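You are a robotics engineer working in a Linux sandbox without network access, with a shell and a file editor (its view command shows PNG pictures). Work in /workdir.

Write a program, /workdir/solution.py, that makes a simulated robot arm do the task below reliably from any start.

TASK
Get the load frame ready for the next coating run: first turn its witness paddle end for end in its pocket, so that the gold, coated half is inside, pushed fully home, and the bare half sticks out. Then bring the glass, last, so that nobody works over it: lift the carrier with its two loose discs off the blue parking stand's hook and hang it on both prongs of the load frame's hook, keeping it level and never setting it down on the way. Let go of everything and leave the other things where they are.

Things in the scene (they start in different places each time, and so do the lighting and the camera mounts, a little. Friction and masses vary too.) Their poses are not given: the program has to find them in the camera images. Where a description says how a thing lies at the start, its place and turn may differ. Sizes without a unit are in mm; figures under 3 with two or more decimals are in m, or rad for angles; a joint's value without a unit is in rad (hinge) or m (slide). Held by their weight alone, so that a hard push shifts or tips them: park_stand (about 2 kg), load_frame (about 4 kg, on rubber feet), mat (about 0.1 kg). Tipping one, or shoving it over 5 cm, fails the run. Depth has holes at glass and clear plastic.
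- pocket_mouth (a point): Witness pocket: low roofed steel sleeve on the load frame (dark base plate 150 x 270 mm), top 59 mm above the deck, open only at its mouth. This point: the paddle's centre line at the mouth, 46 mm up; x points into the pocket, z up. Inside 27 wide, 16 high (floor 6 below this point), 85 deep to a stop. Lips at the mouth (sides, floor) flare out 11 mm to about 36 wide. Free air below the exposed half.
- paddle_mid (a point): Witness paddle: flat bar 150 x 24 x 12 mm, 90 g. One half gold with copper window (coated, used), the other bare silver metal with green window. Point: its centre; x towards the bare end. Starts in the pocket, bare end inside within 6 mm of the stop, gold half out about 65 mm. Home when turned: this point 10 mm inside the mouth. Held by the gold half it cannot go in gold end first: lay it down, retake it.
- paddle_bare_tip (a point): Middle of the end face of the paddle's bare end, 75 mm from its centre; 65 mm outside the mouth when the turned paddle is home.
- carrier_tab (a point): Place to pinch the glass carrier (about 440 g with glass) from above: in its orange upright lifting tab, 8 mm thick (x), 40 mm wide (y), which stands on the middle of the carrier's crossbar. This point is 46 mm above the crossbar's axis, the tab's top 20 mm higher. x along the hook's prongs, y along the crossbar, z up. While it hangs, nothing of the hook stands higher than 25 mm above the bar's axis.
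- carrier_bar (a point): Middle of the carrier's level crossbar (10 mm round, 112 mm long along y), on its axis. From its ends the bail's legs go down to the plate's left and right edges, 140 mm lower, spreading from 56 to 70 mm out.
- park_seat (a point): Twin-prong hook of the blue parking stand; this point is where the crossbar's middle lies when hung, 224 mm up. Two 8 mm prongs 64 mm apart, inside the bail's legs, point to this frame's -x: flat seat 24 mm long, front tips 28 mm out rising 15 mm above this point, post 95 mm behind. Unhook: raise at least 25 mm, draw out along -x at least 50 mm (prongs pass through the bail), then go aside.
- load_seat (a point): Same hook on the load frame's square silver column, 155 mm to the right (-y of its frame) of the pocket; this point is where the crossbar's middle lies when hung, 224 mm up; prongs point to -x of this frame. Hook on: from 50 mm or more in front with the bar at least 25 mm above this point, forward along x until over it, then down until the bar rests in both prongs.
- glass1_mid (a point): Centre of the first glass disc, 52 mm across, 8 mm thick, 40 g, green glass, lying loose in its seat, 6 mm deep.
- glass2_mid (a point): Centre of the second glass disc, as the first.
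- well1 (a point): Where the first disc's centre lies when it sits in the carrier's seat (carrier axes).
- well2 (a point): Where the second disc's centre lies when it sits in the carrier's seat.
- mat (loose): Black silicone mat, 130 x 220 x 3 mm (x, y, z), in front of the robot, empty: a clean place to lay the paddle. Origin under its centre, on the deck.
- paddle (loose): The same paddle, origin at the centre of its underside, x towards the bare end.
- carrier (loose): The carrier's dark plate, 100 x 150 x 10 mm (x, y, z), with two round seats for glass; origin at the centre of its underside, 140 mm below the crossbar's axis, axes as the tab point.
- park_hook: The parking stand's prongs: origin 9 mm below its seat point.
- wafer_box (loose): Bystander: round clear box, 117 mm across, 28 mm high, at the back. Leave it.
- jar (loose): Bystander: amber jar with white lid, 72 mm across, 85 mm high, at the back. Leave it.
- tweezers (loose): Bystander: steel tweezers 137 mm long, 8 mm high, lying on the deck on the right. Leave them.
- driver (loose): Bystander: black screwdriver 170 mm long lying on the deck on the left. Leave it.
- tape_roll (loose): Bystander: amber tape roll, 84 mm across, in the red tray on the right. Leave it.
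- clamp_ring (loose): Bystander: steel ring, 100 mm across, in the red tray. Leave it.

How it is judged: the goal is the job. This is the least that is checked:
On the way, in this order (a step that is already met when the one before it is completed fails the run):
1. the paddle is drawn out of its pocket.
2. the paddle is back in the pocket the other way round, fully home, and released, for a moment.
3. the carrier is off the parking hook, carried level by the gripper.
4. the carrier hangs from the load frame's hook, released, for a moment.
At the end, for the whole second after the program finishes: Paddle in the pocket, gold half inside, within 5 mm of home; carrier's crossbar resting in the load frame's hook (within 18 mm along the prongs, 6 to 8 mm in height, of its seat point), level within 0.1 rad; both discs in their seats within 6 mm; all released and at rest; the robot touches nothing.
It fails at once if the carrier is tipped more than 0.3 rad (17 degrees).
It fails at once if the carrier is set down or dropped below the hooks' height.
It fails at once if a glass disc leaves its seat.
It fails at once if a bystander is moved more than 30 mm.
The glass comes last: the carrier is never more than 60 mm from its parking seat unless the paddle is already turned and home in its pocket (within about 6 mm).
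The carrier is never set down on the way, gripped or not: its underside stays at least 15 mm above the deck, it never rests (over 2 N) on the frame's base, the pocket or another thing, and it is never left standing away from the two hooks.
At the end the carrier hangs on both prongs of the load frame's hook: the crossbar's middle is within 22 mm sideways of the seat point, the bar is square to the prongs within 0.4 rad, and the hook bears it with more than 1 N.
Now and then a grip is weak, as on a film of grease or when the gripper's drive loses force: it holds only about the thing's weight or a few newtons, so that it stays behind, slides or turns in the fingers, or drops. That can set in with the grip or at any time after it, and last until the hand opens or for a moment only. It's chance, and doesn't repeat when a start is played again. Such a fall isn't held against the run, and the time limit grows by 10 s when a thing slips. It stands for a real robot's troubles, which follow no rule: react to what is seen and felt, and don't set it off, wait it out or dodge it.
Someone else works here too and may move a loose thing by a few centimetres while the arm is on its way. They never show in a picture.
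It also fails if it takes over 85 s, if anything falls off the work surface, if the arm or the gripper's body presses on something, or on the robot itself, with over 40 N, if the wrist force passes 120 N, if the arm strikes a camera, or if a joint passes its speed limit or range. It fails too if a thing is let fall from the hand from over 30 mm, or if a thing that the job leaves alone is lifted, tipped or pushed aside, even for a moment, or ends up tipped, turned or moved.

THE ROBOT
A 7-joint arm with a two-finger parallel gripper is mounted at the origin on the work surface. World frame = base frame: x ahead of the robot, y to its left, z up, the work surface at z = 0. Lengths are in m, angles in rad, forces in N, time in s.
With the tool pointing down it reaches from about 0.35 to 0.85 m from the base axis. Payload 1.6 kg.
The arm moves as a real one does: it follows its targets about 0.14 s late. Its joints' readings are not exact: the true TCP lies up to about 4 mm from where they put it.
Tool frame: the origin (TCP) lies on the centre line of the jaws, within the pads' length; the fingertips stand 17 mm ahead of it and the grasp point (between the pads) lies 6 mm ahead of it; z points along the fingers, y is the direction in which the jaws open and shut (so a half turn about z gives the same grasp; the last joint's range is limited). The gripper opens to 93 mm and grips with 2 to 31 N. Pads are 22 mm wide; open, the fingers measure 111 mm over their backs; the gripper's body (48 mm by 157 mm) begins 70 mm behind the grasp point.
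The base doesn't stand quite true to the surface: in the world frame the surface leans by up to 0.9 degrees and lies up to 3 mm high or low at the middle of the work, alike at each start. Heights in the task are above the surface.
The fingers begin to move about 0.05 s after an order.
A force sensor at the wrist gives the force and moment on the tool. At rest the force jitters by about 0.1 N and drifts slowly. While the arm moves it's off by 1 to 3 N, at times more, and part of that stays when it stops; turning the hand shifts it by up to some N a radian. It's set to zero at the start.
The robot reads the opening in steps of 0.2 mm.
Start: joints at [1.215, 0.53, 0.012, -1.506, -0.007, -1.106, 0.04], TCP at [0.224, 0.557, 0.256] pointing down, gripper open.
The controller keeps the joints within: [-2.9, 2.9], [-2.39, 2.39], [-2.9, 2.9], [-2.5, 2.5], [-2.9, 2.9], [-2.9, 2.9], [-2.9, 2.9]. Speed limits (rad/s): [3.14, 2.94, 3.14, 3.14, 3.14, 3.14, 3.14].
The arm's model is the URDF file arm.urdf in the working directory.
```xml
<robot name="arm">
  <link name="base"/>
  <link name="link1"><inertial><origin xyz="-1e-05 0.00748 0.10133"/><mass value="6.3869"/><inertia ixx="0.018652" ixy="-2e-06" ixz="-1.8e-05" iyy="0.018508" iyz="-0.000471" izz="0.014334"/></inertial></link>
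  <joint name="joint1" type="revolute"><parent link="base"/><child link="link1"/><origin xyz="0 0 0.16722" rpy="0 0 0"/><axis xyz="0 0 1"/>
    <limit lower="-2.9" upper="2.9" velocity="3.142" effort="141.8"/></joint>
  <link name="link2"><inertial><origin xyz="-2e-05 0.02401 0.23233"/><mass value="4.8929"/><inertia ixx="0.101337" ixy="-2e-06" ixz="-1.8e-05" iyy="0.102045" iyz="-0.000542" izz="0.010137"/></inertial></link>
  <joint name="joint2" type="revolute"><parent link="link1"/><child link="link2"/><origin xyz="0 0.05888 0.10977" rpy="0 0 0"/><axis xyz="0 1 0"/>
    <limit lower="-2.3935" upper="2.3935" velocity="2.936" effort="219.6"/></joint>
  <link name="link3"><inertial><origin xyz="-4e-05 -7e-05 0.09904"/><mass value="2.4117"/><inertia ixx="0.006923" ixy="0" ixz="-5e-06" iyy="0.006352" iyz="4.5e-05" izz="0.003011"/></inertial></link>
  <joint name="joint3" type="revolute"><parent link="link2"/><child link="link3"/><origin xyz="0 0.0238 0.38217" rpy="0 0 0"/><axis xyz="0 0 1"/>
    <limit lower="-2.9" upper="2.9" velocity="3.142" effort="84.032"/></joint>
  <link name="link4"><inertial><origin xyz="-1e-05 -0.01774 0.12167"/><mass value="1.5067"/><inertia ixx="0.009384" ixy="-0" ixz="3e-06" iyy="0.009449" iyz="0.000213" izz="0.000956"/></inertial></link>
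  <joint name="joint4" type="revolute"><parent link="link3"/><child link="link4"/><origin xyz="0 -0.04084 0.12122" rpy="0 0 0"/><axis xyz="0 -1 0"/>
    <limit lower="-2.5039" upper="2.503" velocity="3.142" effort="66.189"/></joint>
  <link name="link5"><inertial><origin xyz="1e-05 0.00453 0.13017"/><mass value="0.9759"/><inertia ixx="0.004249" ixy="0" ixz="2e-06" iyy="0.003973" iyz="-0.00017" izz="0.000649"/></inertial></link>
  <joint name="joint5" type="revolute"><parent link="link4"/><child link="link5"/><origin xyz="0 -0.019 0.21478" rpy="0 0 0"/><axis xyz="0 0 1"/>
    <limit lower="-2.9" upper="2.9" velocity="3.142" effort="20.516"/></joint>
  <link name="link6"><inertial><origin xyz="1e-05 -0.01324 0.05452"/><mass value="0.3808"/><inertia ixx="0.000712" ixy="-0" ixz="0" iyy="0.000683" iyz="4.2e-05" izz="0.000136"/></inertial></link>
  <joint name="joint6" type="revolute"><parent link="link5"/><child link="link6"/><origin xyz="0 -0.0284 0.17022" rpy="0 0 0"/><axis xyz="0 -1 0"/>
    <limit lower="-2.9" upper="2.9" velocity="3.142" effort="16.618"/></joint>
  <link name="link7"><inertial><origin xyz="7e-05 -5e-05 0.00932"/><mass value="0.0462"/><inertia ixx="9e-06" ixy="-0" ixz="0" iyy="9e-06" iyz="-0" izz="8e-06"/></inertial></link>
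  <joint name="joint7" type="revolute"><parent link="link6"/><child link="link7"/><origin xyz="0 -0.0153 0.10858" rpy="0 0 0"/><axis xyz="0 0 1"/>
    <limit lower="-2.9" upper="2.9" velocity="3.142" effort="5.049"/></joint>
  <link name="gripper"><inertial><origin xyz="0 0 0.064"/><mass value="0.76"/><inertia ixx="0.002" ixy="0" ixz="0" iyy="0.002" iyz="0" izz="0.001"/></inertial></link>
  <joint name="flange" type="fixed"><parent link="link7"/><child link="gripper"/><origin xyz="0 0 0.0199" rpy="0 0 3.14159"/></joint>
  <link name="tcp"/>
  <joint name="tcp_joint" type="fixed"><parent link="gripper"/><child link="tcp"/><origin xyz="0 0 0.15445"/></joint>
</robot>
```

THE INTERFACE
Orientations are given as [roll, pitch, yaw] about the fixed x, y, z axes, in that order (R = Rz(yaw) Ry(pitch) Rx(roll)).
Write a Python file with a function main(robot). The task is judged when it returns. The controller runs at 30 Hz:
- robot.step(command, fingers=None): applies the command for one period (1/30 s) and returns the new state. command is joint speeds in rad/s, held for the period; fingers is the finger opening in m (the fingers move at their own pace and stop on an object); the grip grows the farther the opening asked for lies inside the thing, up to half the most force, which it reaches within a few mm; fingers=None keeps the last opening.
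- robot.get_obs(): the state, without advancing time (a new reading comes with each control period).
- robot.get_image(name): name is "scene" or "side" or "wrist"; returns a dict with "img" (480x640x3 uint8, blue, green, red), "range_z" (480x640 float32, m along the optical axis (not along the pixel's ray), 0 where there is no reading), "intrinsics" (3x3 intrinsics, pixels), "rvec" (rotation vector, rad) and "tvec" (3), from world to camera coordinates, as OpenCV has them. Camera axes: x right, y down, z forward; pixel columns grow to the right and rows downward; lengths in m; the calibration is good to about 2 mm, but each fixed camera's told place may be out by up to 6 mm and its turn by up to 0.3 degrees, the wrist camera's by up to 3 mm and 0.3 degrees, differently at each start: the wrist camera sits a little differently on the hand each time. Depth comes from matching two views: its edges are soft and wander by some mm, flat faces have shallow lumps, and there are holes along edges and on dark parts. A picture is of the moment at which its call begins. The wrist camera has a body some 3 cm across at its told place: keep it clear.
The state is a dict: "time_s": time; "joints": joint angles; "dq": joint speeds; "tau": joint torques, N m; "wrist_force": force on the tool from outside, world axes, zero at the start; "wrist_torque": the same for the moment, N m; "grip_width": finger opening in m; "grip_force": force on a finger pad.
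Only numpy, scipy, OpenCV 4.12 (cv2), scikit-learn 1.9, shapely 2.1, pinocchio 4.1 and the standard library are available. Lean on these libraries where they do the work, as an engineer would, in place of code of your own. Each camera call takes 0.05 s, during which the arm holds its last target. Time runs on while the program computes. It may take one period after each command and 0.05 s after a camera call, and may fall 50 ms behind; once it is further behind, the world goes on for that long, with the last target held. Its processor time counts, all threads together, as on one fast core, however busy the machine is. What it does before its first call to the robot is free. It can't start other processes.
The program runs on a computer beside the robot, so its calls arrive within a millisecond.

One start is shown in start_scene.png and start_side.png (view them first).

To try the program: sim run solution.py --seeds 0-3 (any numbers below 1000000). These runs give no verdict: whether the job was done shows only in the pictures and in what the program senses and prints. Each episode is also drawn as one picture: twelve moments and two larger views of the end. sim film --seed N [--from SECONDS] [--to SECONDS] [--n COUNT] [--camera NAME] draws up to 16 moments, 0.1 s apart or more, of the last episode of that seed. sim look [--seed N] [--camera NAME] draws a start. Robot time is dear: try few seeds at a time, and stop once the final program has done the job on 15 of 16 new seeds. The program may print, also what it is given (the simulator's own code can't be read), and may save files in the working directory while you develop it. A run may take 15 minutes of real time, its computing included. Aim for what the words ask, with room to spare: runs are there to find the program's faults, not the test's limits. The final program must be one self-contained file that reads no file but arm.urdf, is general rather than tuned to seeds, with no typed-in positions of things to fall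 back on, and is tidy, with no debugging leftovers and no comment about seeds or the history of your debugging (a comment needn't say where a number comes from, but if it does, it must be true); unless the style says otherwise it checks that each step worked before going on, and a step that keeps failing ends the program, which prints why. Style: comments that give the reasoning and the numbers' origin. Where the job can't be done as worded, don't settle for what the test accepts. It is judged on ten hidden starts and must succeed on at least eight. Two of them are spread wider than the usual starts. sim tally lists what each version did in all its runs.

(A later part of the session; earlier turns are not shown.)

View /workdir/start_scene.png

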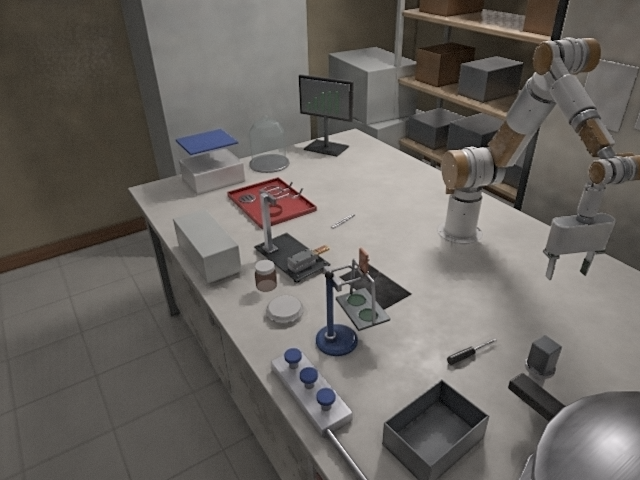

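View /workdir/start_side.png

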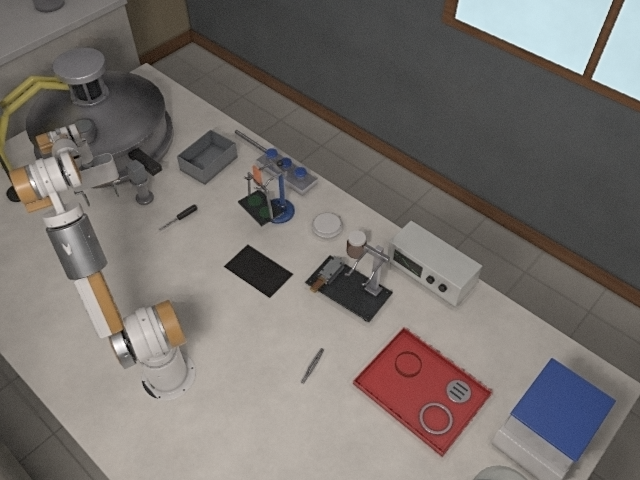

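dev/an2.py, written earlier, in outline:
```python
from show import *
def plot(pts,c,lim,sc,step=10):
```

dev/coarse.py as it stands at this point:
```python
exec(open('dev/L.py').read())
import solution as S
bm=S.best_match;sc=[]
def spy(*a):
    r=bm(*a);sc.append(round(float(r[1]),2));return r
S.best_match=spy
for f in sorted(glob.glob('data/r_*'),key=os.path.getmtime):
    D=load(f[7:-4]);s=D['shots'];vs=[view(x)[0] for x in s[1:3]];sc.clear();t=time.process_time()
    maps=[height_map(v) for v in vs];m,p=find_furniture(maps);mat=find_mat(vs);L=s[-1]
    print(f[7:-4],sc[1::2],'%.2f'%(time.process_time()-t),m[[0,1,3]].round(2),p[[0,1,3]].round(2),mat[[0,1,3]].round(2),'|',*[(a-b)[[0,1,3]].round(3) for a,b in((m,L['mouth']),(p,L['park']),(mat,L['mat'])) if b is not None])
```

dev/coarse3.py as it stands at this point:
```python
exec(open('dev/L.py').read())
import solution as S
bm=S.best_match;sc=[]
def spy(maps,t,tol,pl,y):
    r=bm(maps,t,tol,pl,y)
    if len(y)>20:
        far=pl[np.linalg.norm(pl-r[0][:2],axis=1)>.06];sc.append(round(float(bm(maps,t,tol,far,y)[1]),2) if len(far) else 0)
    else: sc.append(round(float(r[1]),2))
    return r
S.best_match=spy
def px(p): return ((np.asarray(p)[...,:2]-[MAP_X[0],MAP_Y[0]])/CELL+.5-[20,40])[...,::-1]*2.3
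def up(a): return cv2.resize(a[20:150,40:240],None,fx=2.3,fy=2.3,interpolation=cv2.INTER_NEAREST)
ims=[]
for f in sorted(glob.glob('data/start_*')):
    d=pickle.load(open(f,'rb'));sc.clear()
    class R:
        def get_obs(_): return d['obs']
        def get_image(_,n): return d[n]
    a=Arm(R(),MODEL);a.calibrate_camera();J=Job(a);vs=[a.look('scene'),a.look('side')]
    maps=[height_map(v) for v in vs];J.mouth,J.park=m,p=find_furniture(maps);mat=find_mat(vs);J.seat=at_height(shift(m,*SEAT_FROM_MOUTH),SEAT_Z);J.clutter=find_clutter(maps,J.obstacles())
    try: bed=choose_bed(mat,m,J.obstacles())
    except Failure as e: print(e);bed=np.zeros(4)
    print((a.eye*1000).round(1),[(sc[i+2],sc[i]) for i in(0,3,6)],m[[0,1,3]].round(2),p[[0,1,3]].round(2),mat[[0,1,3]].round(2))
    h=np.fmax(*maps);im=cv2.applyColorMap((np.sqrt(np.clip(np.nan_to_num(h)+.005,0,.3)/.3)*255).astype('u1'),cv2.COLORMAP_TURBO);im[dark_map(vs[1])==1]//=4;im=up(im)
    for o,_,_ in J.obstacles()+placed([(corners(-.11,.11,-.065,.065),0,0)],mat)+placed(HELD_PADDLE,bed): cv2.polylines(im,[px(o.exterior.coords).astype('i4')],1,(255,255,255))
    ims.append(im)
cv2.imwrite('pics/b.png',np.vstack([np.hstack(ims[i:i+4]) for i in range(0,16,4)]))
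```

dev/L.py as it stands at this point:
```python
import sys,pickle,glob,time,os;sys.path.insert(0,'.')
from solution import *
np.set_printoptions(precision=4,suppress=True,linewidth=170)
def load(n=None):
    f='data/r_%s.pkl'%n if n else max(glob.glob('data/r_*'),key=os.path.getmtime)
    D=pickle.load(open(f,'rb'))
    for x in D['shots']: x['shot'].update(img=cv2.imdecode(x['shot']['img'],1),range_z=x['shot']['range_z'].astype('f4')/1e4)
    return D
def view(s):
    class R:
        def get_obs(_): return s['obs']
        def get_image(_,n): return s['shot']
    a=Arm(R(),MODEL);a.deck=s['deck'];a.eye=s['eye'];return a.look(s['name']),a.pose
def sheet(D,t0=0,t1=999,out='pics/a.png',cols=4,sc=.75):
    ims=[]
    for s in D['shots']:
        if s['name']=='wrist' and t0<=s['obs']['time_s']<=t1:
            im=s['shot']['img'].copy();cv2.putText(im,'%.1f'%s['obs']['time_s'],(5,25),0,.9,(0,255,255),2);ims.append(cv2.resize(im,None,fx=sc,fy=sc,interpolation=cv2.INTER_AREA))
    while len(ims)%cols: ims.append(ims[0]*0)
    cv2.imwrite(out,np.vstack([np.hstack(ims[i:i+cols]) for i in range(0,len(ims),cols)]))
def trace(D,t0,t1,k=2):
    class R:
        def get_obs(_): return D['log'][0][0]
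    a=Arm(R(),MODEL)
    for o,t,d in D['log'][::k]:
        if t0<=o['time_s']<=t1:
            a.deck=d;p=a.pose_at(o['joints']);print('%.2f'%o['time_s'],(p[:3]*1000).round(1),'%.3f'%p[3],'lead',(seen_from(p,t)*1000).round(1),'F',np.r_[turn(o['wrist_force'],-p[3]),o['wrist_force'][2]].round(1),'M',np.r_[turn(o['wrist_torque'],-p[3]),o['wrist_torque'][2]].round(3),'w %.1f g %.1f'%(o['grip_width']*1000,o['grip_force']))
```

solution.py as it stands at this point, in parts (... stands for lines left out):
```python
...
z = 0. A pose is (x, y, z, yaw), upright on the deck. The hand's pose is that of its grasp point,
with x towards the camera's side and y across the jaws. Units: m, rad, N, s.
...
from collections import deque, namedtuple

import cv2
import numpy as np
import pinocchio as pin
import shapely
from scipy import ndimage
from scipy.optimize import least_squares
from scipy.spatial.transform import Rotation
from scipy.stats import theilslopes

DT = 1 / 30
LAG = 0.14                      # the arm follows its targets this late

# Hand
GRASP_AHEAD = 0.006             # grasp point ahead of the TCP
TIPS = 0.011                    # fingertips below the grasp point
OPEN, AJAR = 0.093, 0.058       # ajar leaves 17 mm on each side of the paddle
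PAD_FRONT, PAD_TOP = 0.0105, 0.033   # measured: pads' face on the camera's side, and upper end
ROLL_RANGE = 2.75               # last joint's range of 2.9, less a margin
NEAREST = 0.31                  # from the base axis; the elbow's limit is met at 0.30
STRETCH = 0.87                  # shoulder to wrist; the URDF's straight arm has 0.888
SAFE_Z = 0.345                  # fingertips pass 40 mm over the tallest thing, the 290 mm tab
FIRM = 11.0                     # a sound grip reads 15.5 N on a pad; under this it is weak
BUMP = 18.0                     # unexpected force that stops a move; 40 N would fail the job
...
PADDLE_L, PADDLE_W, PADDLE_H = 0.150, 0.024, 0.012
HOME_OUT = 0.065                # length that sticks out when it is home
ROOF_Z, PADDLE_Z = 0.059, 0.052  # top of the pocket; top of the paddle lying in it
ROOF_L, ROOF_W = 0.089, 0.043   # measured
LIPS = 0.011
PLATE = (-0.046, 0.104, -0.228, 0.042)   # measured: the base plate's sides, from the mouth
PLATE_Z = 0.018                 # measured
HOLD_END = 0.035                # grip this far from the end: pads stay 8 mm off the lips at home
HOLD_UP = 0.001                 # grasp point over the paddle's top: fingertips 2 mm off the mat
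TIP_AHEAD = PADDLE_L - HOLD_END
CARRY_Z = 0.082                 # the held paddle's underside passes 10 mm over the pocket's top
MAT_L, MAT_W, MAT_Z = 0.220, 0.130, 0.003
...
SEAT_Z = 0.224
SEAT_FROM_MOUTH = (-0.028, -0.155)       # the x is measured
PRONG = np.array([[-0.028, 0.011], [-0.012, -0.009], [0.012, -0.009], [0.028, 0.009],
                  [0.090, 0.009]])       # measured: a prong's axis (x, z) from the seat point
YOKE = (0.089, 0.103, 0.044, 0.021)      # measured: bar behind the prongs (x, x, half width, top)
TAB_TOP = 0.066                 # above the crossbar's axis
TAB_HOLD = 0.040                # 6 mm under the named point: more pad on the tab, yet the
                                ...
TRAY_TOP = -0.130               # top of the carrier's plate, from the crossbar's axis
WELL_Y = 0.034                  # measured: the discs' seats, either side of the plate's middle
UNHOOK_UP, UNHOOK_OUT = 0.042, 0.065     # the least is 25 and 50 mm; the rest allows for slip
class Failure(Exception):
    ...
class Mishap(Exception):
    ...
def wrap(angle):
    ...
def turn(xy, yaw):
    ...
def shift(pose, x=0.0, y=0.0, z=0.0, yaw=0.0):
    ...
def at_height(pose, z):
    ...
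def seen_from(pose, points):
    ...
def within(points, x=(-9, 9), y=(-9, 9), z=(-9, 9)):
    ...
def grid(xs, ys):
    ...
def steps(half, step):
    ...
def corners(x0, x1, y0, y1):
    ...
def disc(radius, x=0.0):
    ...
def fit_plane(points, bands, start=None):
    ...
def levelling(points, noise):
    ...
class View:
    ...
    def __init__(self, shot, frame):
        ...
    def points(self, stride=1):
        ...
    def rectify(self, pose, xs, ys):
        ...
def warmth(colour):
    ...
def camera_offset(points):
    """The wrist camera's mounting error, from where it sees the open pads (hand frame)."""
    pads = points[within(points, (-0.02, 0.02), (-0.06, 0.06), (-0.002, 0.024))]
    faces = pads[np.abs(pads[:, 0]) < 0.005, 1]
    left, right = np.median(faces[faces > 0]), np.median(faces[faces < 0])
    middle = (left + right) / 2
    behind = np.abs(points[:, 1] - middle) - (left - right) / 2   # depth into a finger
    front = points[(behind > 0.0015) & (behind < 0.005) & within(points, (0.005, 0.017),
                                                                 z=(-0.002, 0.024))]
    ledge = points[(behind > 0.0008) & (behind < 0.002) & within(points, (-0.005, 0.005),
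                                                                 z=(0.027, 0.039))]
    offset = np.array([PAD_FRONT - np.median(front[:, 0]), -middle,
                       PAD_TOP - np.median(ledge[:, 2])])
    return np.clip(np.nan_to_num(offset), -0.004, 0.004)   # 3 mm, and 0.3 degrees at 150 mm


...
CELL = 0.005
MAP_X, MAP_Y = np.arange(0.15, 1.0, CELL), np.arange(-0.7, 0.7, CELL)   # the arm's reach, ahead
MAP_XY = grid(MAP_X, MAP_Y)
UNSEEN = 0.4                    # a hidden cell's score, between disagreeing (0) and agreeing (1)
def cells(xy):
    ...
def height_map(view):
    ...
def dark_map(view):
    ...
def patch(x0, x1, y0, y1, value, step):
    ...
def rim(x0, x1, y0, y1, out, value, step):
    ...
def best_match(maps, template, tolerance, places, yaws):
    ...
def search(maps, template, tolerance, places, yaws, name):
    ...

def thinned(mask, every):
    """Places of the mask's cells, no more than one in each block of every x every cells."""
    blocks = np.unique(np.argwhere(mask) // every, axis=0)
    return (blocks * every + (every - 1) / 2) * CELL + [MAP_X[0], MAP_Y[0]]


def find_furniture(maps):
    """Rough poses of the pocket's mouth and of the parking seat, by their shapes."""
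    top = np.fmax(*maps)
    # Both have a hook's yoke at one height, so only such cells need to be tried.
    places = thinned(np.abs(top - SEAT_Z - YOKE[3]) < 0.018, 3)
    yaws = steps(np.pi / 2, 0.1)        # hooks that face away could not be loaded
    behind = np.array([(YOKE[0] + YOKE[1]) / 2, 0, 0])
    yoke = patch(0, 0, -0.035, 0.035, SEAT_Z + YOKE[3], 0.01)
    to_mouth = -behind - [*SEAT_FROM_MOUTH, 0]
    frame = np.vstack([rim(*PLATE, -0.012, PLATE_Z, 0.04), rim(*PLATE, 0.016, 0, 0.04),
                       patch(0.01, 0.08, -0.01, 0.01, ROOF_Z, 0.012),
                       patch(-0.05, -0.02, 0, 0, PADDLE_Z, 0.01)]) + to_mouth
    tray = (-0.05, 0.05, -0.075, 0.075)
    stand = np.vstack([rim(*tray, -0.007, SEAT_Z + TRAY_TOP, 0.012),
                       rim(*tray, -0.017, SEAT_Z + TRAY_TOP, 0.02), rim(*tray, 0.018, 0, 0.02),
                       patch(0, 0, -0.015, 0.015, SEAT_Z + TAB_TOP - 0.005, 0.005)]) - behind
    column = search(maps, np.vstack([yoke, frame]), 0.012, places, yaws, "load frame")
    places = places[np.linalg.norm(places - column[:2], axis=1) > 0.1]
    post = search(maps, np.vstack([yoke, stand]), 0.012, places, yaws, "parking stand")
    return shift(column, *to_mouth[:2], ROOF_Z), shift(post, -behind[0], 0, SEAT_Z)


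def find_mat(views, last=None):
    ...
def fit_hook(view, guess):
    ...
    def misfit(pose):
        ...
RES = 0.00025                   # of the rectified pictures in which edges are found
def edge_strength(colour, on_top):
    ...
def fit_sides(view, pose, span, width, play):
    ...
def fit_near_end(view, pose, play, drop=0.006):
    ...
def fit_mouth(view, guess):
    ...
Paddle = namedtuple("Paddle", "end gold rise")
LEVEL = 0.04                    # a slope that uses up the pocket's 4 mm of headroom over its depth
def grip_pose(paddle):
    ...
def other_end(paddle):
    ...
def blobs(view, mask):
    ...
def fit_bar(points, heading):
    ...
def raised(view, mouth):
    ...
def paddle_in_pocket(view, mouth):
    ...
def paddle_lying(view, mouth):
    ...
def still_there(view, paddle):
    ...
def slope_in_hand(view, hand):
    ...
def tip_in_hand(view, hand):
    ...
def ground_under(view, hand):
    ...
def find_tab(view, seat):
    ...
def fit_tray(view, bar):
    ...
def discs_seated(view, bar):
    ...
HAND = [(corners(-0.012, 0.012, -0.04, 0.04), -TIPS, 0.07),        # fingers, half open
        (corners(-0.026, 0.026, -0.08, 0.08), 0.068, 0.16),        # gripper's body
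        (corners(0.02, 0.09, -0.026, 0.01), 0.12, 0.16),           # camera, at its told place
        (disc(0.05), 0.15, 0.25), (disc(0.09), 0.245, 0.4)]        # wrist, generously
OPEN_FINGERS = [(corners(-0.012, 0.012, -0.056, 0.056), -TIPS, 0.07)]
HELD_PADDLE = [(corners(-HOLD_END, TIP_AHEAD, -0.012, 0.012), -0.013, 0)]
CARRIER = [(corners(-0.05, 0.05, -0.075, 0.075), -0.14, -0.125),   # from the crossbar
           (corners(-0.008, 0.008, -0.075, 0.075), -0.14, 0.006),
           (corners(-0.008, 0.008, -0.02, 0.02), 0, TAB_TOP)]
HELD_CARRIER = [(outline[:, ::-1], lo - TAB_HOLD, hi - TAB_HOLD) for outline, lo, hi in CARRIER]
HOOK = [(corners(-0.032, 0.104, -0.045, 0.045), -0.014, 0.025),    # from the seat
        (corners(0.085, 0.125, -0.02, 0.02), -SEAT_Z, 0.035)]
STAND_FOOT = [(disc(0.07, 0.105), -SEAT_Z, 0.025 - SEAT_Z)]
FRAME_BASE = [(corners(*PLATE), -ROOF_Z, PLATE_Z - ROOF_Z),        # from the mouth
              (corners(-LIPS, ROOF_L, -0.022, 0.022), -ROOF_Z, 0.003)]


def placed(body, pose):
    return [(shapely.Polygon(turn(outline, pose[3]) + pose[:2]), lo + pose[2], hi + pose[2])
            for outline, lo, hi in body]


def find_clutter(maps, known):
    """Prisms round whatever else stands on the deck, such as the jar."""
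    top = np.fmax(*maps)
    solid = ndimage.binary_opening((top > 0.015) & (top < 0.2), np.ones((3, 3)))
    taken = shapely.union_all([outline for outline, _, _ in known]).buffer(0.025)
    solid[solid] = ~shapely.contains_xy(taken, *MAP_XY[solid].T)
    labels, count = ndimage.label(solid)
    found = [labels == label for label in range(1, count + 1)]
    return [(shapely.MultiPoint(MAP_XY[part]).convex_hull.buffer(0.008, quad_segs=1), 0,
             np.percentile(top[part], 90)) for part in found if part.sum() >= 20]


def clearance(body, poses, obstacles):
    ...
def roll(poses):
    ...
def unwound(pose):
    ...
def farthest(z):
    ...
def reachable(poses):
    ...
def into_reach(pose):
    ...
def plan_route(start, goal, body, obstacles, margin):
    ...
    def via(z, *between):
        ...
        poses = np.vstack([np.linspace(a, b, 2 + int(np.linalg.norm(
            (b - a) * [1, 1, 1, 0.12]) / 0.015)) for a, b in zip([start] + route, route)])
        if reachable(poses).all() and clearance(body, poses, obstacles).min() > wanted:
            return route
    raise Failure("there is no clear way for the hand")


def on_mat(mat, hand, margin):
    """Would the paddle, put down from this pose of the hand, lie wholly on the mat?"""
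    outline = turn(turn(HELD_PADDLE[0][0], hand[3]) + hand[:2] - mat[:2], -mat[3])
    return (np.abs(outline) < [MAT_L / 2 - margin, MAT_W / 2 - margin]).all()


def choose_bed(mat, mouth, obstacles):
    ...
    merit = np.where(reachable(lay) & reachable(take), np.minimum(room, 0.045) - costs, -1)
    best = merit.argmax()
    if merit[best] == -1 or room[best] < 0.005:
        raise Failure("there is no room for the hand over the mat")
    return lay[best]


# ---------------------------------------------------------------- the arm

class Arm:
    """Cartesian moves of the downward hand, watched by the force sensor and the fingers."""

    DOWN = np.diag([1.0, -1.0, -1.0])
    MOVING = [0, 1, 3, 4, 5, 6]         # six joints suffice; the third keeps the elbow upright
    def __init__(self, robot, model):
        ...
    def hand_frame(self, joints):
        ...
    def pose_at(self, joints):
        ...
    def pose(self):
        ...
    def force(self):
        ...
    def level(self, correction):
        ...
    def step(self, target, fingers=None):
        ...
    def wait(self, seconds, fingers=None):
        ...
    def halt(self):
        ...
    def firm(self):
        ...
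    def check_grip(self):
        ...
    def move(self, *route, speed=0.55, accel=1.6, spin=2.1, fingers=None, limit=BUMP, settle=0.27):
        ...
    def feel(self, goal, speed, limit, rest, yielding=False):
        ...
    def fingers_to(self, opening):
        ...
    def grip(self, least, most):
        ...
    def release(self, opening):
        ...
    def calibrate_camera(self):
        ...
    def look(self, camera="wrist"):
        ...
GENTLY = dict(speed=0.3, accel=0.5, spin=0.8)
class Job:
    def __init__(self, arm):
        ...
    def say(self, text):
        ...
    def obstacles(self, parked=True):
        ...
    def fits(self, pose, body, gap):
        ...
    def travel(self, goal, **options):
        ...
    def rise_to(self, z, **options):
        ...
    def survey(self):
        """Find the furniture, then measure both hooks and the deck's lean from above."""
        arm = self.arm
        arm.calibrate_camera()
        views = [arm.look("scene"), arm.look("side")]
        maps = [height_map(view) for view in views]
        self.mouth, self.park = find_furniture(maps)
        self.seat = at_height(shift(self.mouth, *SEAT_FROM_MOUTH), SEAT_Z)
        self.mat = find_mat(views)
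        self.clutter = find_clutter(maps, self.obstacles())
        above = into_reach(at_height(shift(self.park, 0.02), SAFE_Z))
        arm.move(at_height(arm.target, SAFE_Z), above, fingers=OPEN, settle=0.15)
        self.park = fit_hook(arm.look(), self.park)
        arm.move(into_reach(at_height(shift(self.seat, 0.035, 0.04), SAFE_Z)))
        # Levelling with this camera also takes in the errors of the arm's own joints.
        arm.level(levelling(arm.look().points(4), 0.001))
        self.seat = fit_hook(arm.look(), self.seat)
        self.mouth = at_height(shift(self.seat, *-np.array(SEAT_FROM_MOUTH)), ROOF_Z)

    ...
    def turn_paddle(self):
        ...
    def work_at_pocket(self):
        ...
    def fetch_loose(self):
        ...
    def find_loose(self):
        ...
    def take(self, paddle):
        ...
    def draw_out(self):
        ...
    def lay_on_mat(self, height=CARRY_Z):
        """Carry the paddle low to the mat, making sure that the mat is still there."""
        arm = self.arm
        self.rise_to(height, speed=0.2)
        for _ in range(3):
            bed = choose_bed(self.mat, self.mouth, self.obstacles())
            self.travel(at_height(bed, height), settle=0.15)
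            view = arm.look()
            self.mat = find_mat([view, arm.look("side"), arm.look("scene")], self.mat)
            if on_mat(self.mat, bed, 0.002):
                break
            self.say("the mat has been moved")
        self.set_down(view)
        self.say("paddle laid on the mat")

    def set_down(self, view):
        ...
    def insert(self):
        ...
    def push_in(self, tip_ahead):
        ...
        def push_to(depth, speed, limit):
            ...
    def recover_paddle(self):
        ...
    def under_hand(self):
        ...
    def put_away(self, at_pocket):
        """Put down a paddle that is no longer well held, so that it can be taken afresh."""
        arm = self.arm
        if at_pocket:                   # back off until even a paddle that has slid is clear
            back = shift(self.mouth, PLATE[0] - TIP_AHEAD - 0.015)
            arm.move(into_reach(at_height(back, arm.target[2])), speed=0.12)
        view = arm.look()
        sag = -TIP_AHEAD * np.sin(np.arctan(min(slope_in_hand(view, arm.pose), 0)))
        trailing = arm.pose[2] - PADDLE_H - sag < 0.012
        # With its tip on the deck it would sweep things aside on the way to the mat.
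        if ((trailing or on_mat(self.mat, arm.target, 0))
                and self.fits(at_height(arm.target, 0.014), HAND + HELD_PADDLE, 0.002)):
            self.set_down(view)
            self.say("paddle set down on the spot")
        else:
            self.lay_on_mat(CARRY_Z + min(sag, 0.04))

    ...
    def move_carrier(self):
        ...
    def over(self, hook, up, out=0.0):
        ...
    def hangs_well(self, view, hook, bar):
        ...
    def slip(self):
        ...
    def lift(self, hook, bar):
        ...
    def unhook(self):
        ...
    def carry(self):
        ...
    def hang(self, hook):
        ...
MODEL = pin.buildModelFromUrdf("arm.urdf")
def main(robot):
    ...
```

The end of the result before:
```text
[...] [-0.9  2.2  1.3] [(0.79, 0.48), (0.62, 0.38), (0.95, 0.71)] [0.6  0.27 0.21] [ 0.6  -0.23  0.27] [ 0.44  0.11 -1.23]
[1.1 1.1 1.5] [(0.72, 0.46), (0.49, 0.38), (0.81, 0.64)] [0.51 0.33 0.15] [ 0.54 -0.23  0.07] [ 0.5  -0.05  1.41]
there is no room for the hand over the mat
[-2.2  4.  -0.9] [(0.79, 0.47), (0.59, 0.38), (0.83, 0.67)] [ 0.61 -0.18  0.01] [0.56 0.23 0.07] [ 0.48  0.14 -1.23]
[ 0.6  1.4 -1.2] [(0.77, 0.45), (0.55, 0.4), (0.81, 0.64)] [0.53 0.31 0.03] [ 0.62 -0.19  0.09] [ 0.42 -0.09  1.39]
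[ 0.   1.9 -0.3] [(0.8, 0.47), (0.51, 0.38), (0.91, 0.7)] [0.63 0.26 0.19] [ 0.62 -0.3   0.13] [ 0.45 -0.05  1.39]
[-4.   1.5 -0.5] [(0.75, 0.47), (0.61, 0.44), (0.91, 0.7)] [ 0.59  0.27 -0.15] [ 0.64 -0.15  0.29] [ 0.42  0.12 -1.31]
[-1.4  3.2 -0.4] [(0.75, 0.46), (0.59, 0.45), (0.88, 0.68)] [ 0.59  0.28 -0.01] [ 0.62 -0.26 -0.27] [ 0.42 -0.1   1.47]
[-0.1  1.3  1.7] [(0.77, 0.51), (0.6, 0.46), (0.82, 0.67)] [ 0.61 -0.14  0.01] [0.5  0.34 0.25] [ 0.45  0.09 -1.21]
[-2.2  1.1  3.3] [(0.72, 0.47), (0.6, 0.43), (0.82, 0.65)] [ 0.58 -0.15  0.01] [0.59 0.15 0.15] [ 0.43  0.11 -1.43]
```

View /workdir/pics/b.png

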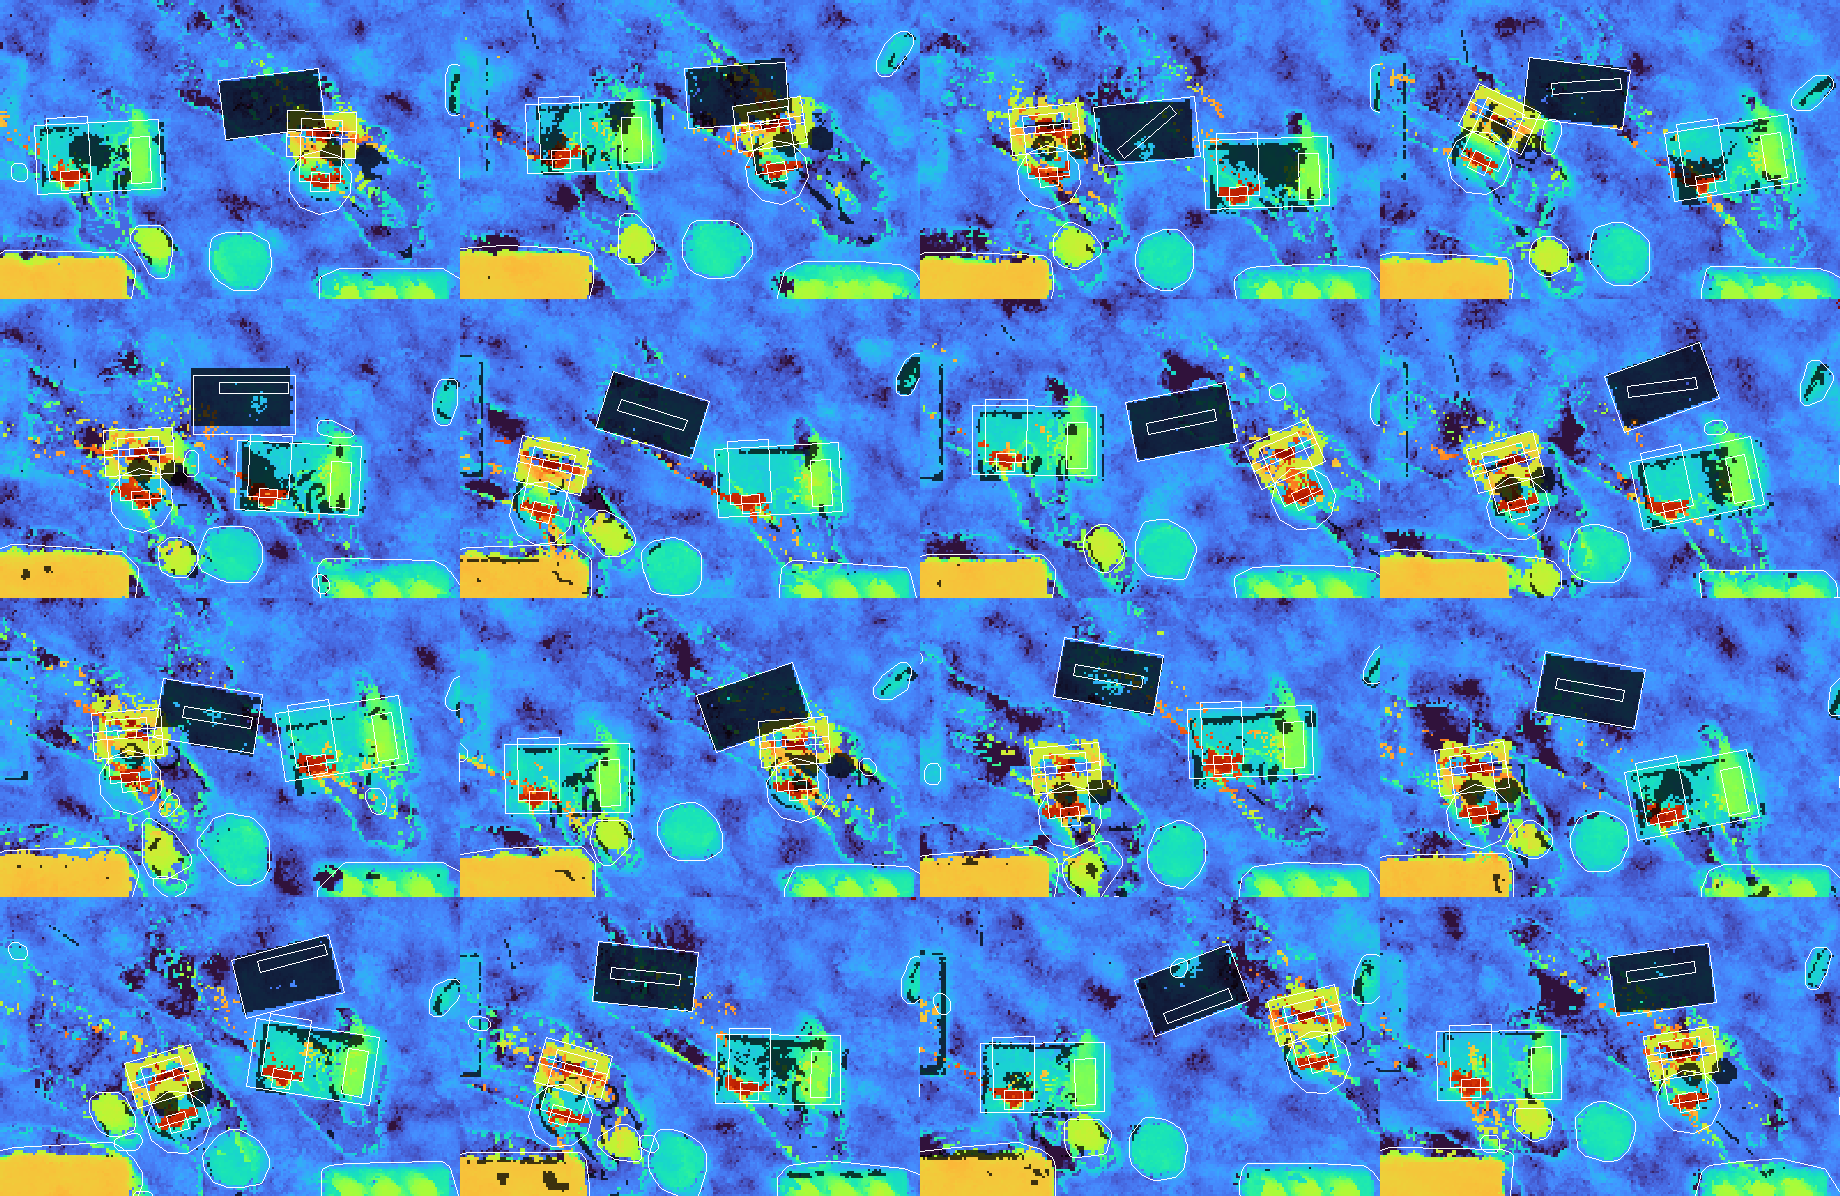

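```bash
cd /workdir; python3 - <<'E'
exec(open('dev/ed.py').read())
rep("return np.clip(np.nan_to_num(offset), -0.004, 0.004)   # 3 mm, and 0.3 degrees at 150 mm","return np.clip(np.nan_to_num(offset), -0.006, 0.006)   # 2 + 3 mm, and 0.3 degrees at 150 mm")
rep('''def find_furniture(maps):
    """Rough poses of the pocket's mouth and of the parking seat, by their shapes."""''','''def blue_places(views):
    """Where the views show something blue, up to the hooks' height."""
    found = []
    for view in views:
        blue, green, red = cv2.split(view.image.astype(np.float32))
        points = view.xyz[(blue > 1.3 * red + 5) & (blue > green)]
        found.append(points[within(points, MAP_X[[0, -1]], MAP_Y[[0, -1]], (0, SEAT_Z)), :2])
    return np.vstack(found)


def find_furniture(maps, blue):
    """Rough poses of the pocket's mouth and of the parking seat, by their shapes."""''')
rep('''    places = places[np.linalg.norm(places - column[:2], axis=1) > 0.1]
''','''    # The stand's yoke is over its blue post and foot.
    places = places[(np.linalg.norm(places - column[:2], axis=1) > 0.1)
                    & (KDTree(blue).query(places)[0] < 0.04)]
''')
rep("from scipy.spatial.transform","from scipy.spatial import KDTree\nfrom scipy.spatial.transform")
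rep("find_furniture(maps)\n","find_furniture(maps, blue_places(views))\n")
rep('''    """Prisms round whatever else stands on the deck, such as the jar."""
    top = np.fmax(*maps)
    solid = ndimage.binary_opening((top > 0.015) & (top < 0.2), np.ones((3, 3)))
''','''    """Prisms round whatever else stands on the deck, such as the jar."""
    top = np.fmin(*maps)                # lumps and stray points show in one camera only
    solid = ndimage.binary_opening((top > 0.018) & (top < 0.2), np.ones((3, 3)))
''')
rep("find_clutter(maps, self.obstacles())","find_clutter(maps, self.obstacles() + placed(BEFORE_MOUTH, self.mouth))")
rep("\n\n\ndef placed(","\nBEFORE_MOUTH = [(corners(-0.09, 0, -0.02, 0.02), -ROOF_Z, 0)]       # the paddle is no obstacle\n\n\ndef placed(")
between("def on_mat","# ---------------------------------------------------------------- the arm",'''def on_mat(mat, hands):
    """How far inside the mat's edge the held paddle would lie: all of it, and its middle."""
    marks = np.vstack([HELD_PADDLE[0][0], [PADDLE_L / 2 - HOLD_END, 0]])
    xy = turn(turn(marks, hands[..., 3:]) + hands[..., None, :2] - mat[:2], -mat[3])
    inside = ([MAT_L / 2, MAT_W / 2] - np.abs(xy)).min(-1)
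    return inside[..., :-1].min(-1), inside[..., -1]


def choose_bed(mat, mouth, obstacles):
    """Where to lay the paddle (the hand's pose), with room to take it again by its other half.

    The parked carrier may overhang the mat. The paddle's end may then have to jut out over the
    mat's edge; with its middle well on the mat, it stays 3 mm off the deck.
    """
    x, y, skew = (a.ravel() for a in np.meshgrid(steps(0.08, 0.02), steps(0.036, 0.018),
                                                 np.arange(24) * np.pi / 12))
    xy = turn(np.c_[x, y], mat[3]) + mat[:2] - turn(np.array([PADDLE_L / 2 - HOLD_END, 0]),
                                                    mat[3] + skew)
    lay = np.c_[xy, np.full(len(x), MAT_Z + PADDLE_H + HOLD_UP), mat[3] + skew]
    lay[:, 3] += roll(lay) - wrap(roll(lay))
    rising = [(outline, lo, hi + 0.1) for outline, lo, hi in HAND + HELD_PADDLE]
    room = np.where(reachable(lay), clearance(rising, lay, obstacles), 0)
    take = np.roll(np.arange(len(x)).reshape(-1, 24), 12, axis=1).ravel()   # half a turn on
    room = np.minimum(room, room[take])
    # Given 35 mm of room: wholly on the mat, in its middle, and with little turning.
    short = np.maximum(0.012 - on_mat(mat, lay)[0], 0)
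    turning = np.abs(lay[:, 3] - mouth[3])
    merit = (np.minimum(room, 0.035) - 0.008 * (short > 0) - 0.15 * short
             - 0.05 * np.hypot(x, y) - 0.002 * (turning + turning[take]))
    if room.max() < 0.008:
        raise Failure("there is no room for the hand over the mat")
    return lay[np.where(room < 0.008, -1, merit).argmax()]


''')
rep('''            self.mat = find_mat([view, arm.look("side"), arm.look("scene")], self.mat)
            if on_mat(self.mat, bed, 0.002):
                break
''','''            planned = on_mat(self.mat, bed)[0]
            self.mat = find_mat([view, arm.look("side"), arm.look("scene")], self.mat)
            whole, middle = on_mat(self.mat, bed)
            if whole > min(0, planned - 0.012) and middle > 0.015:
                break
''')
rep("on_mat(self.mat, arm.target, 0))","on_mat(self.mat, arm.target)[1] > 0.02)")
save()
for f in('dev/coarse.py','dev/coarse3.py'):
    t=open(f).read().replace('find_furniture(maps)','find_furniture(maps,blue_places(vs))').replace("find_clutter(maps,J.obstacles())","find_clutter(maps,J.obstacles()+placed(BEFORE_MOUTH,m))");open(f,'w').write(t)
E
python3 dev/coarse3.py
cat > dev/plan.py <<'E'
exec(open('dev/L.py').read())
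from collections import Counter
rng=np.random.default_rng(0);U=rng.uniform;C=Counter();rooms=[];T=[]
class R:
    def get_obs(_): return dict(joints=np.array([1.215,.53,.012,-1.506,-.007,-1.106,.04]))
n=0
while n<300:
    J=Job(Arm(R(),MODEL));sg=rng.choice([-1,1])
    J.mouth=m=np.array([U(.49,.68),U(.2,.38) if sg>0 else U(-.24,0),ROOF_Z,U(-.4,.4)]);J.seat=at_height(shift(m,*SEAT_FROM_MOUTH),SEAT_Z)
    J.park=p=np.array([U(.46,.72),-sg*U(.1,.36),SEAT_Z,U(-.55,.55)]);mat=np.array([U(.39,.55),U(-.17,.17),MAT_Z,np.pi/2+U(-.55,.55)])
    fp=placed(FRAME_BASE,m)[0][0];sp=placed(STAND_FOOT,p)[0][0];mp=placed([(corners(-.11,.11,-.065,.065),0,0)],mat)[0][0];cp=placed(CARRIER,p)[0][0]
    if fp.distance(sp)<.05 or fp.distance(cp)<.05 or mp.distance(fp)<.01 or mp.distance(sp)<.01: continue
    n+=1;O=J.obstacles();st='bed'
    try:
        t=time.process_time();bed=choose_bed(mat,m,O);T.append(time.process_time()-t);rooms.append((clearance(HAND,bed[None],O)[0],on_mat(mat,bed)[0]))
        def go(name,a,b,body,O=O,mg=.02):
            global st;st=name;t=time.process_time();r=plan_route(unwound(a),unwound(b),body,O,mg);T.append(time.process_time()-t)
            if max(x[2] for x in r)>max(a[2],b[2])+.01: C[name+' over']+=1
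        look=shift(m,-.012,z=.085);go('look',into_reach(at_height(shift(J.seat,.035,.04),SAFE_Z)),look,HAND)
        rd=at_height(shift(m,-.138),CARRY_Z);go('tomat',rd,at_height(bed,CARRY_Z),HAND+HELD_PADDLE)
        mid=shift(bed,.04,yaw=np.pi);spot=into_reach(at_height(mid,.125))
        if not J.fits(spot,HAND,.01): spot=into_reach(at_height(mid,SAFE_Z));C['highlook']+=1
        go('turn',at_height(bed,.05),spot,HAND);hold=shift(mid,-.04);go('take',spot,shift(hold,z=.03),HAND)
        go('back',at_height(hold,CARRY_Z),rd,HAND+HELD_PADDLE)
        J.quarter=min((np.pi/2,-np.pi/2),key=lambda y:max(abs(roll(unwound(shift(h,yaw=y)))) for h in(J.park,J.seat)))
        go('carrier',J.over(p,UNHOOK_UP,UNHOOK_OUT),J.over(J.seat,UNHOOK_UP,UNHOOK_OUT),HAND+HELD_CARRIER,J.obstacles(False),.025)
        C['ok']+=1
    except Failure as e: C[st+' FAIL']+=1;print(st,m.round(2),p.round(2),mat.round(2))
print(C,np.percentile(rooms,[0,5,20,50],axis=0),np.percentile(T,[50,90,100]))
E
python3 dev/plan.py
python3 - <<'E'
exec(open('dev/L.py').read())
sys.path.insert(0,'dev');from an2 import plot,stack
A=[];B=[]
for f in sorted(glob.glob('data/start_*'))[:6]:
    d=pickle.load(open(f,'rb'))
    class R:
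        def get_obs(_): return d['obs']
        def get_image(_,n): return d[n]
    a=Arm(R(),MODEL)
    for n,L in(('scene',A),('side',B)):
        P=seen_from(a.pose,View(d[n],np.eye(4)).points())*1000;L.append(P[within(P,(-150,150),(-150,150),(-30,400))])
A=np.vstack(A);B=np.vstack(B);C=[(255,0,0),(0,0,255)]
cv2.imwrite('pics/a.png',np.hstack([plot([A[:,[i,2]],B[:,[i,2]]],C,((-150,150),(-30,400)),2,20) for i in(0,1)]))
E
```

View /workdir/pics/b.png

View /workdir/pics/a.png

```text
[ 0.6  1.6 -0.5] [(0.77, 0.47), (0.62, 0), (0.81, 0.66)] [ 0.56 -0.2   0.05] [ 0.54  0.2  -0.03] [ 0.47  0.09 -1.45]
[-0.1  2.7 -0.3] [(0.74, 0.48), (0.58, 0.43), (0.77, 0.65)] [ 0.51 -0.13  0.03] [0.52 0.17 0.15] [ 0.45  0.1  -1.51]
[-1.9  0.8  2.9] [(0.79, 0.46), (0.55, 0.38), (0.85, 0.65)] [0.59 0.34 0.03] [ 0.53 -0.23  0.09] [ 0.53 -0.01 -1.47]
[ 0.8  1.1 -0.3] [(0.77, 0.48), (0.61, 0.37), (0.9, 0.68)] [0.55 0.35 0.15] [ 0.51 -0.24 -0.43] [ 0.45 -0.08  1.45]
[ 0.3  0.5 -0.9] [(0.76, 0.48), (0.54, 0.39), (0.86, 0.66)] [ 0.61  0.24 -0.05] [ 0.58 -0.2   0.05] [ 0.48  0.03 -1.57]
[-1.4  3.9  0.2] [(0.78, 0.49), (0.57, 0.36), (0.87, 0.68)] [0.61 0.28 0.05] [ 0.61 -0.3  -0.21] [ 0.5  -0.08  1.27]
[-1.1  1.8 -0.9] [(0.78, 0.46), (0.6, 0.47), (0.91, 0.71)] [ 0.53 -0.16 -0.01] [0.58 0.29 0.41] [ 0.52  0.07 -1.37]
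[-0.9  2.2  1.3] [(0.79, 0.48), (0.62, 0.38), (0.95, 0.71)] [0.6  0.27 0.21] [ 0.6  -0.23  0.27] [ 0.44  0.11 -1.23]
[1.1 1.1 1.5] [(0.72, 0.46), (0.49, 0.36), (0.81, 0.64)] [0.51 0.33 0.15] [ 0.54 -0.23  0.07] [ 0.5  -0.05  1.41]
[-2.2  4.2 -0.9] [(0.79, 0.47), (0.59, 0.37), (0.83, 0.67)] [ 0.61 -0.18  0.01] [0.56 0.23 0.07] [ 0.48  0.14 -1.23]
[ 0.6  1.4 -1.2] [(0.77, 0.45), (0.55, 0.4), (0.81, 0.64)] [0.53 0.31 0.03] [ 0.62 -0.19  0.09] [ 0.42 -0.09  1.39]
[ 0.   1.9 -0.3] [(0.8, 0.47), (0.51, 0.33), (0.91, 0.7)] [0.63 0.26 0.19] [ 0.62 -0.3   0.13] [ 0.45 -0.05  1.39]
[-4.   1.5 -0.5] [(0.75, 0.47), (0.61, 0.44), (0.91, 0.7)] [ 0.59  0.27 -0.15] [ 0.64 -0.15  0.29] [ 0.42  0.12 -1.31]
[-1.4  3.2 -0.4] [(0.75, 0.46), (0.59, 0.45), (0.88, 0.68)] [ 0.59  0.28 -0.01] [ 0.62 -0.26 -0.27] [ 0.42 -0.1   1.47]
[-0.1  1.3  1.7] [(0.77, 0.51), (0.6, 0.46), (0.82, 0.67)] [ 0.61 -0.14  0.01] [0.5  0.34 0.25] [ 0.45  0.09 -1.21]
[-2.2  1.1  3.3] [(0.72, 0.47), (0.6, 0.35), (0.82, 0.65)] [ 0.58 -0.15  0.01] [0.59 0.15 0.15] [ 0.43  0.11 -1.43]
carrier [ 0.51  0.31  0.06 -0.4 ] [ 0.65 -0.2   0.22 -0.26] [ 0.54 -0.16  0.    1.71]
bed [0.6  0.33 0.06 0.39] [ 0.6  -0.21  0.22  0.23] [ 0.54 -0.16  0.    1.06]
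carrier [ 0.51  0.33  0.06 -0.3 ] [ 0.71 -0.23  0.22  0.16] [ 0.39 -0.12  0.    1.92]
carrier [ 0.5   0.3   0.06 -0.29] [ 0.71 -0.28  0.22 -0.16] [ 0.54 -0.14  0.    1.51]
bed [ 0.55  0.23  0.06 -0.09] [ 0.47 -0.16  0.22  0.13] [ 0.42 -0.16  0.    1.64]
carrier [ 0.5   0.35  0.06 -0.27] [ 0.71 -0.28  0.22 -0.16] [ 0.43 -0.02  0.    1.23]
carrier [ 0.52  0.32  0.06 -0.31] [ 0.67 -0.15  0.22  0.08] [ 0.39 -0.1   0.    1.79]
bed [0.51 0.3  0.06 0.23] [ 0.49 -0.12  0.22  0.38] [ 0.4  -0.12  0.    1.59]
bed [0.68 0.34 0.06 0.39] [ 0.5  -0.22  0.22 -0.41] [ 0.46 -0.15  0.    1.04]
Counter({'ok': 291, 'back over': 12, 'tomat over': 12, 'carrier FAIL': 5, 'bed FAIL': 4}) [[ 0.0141 -0.0456]
 [ 0.0335 -0.021 ]
 [ 0.0403  0.016 ]
 [ 0.06    0.034 ]] [0.007  0.0602 0.2518]
```

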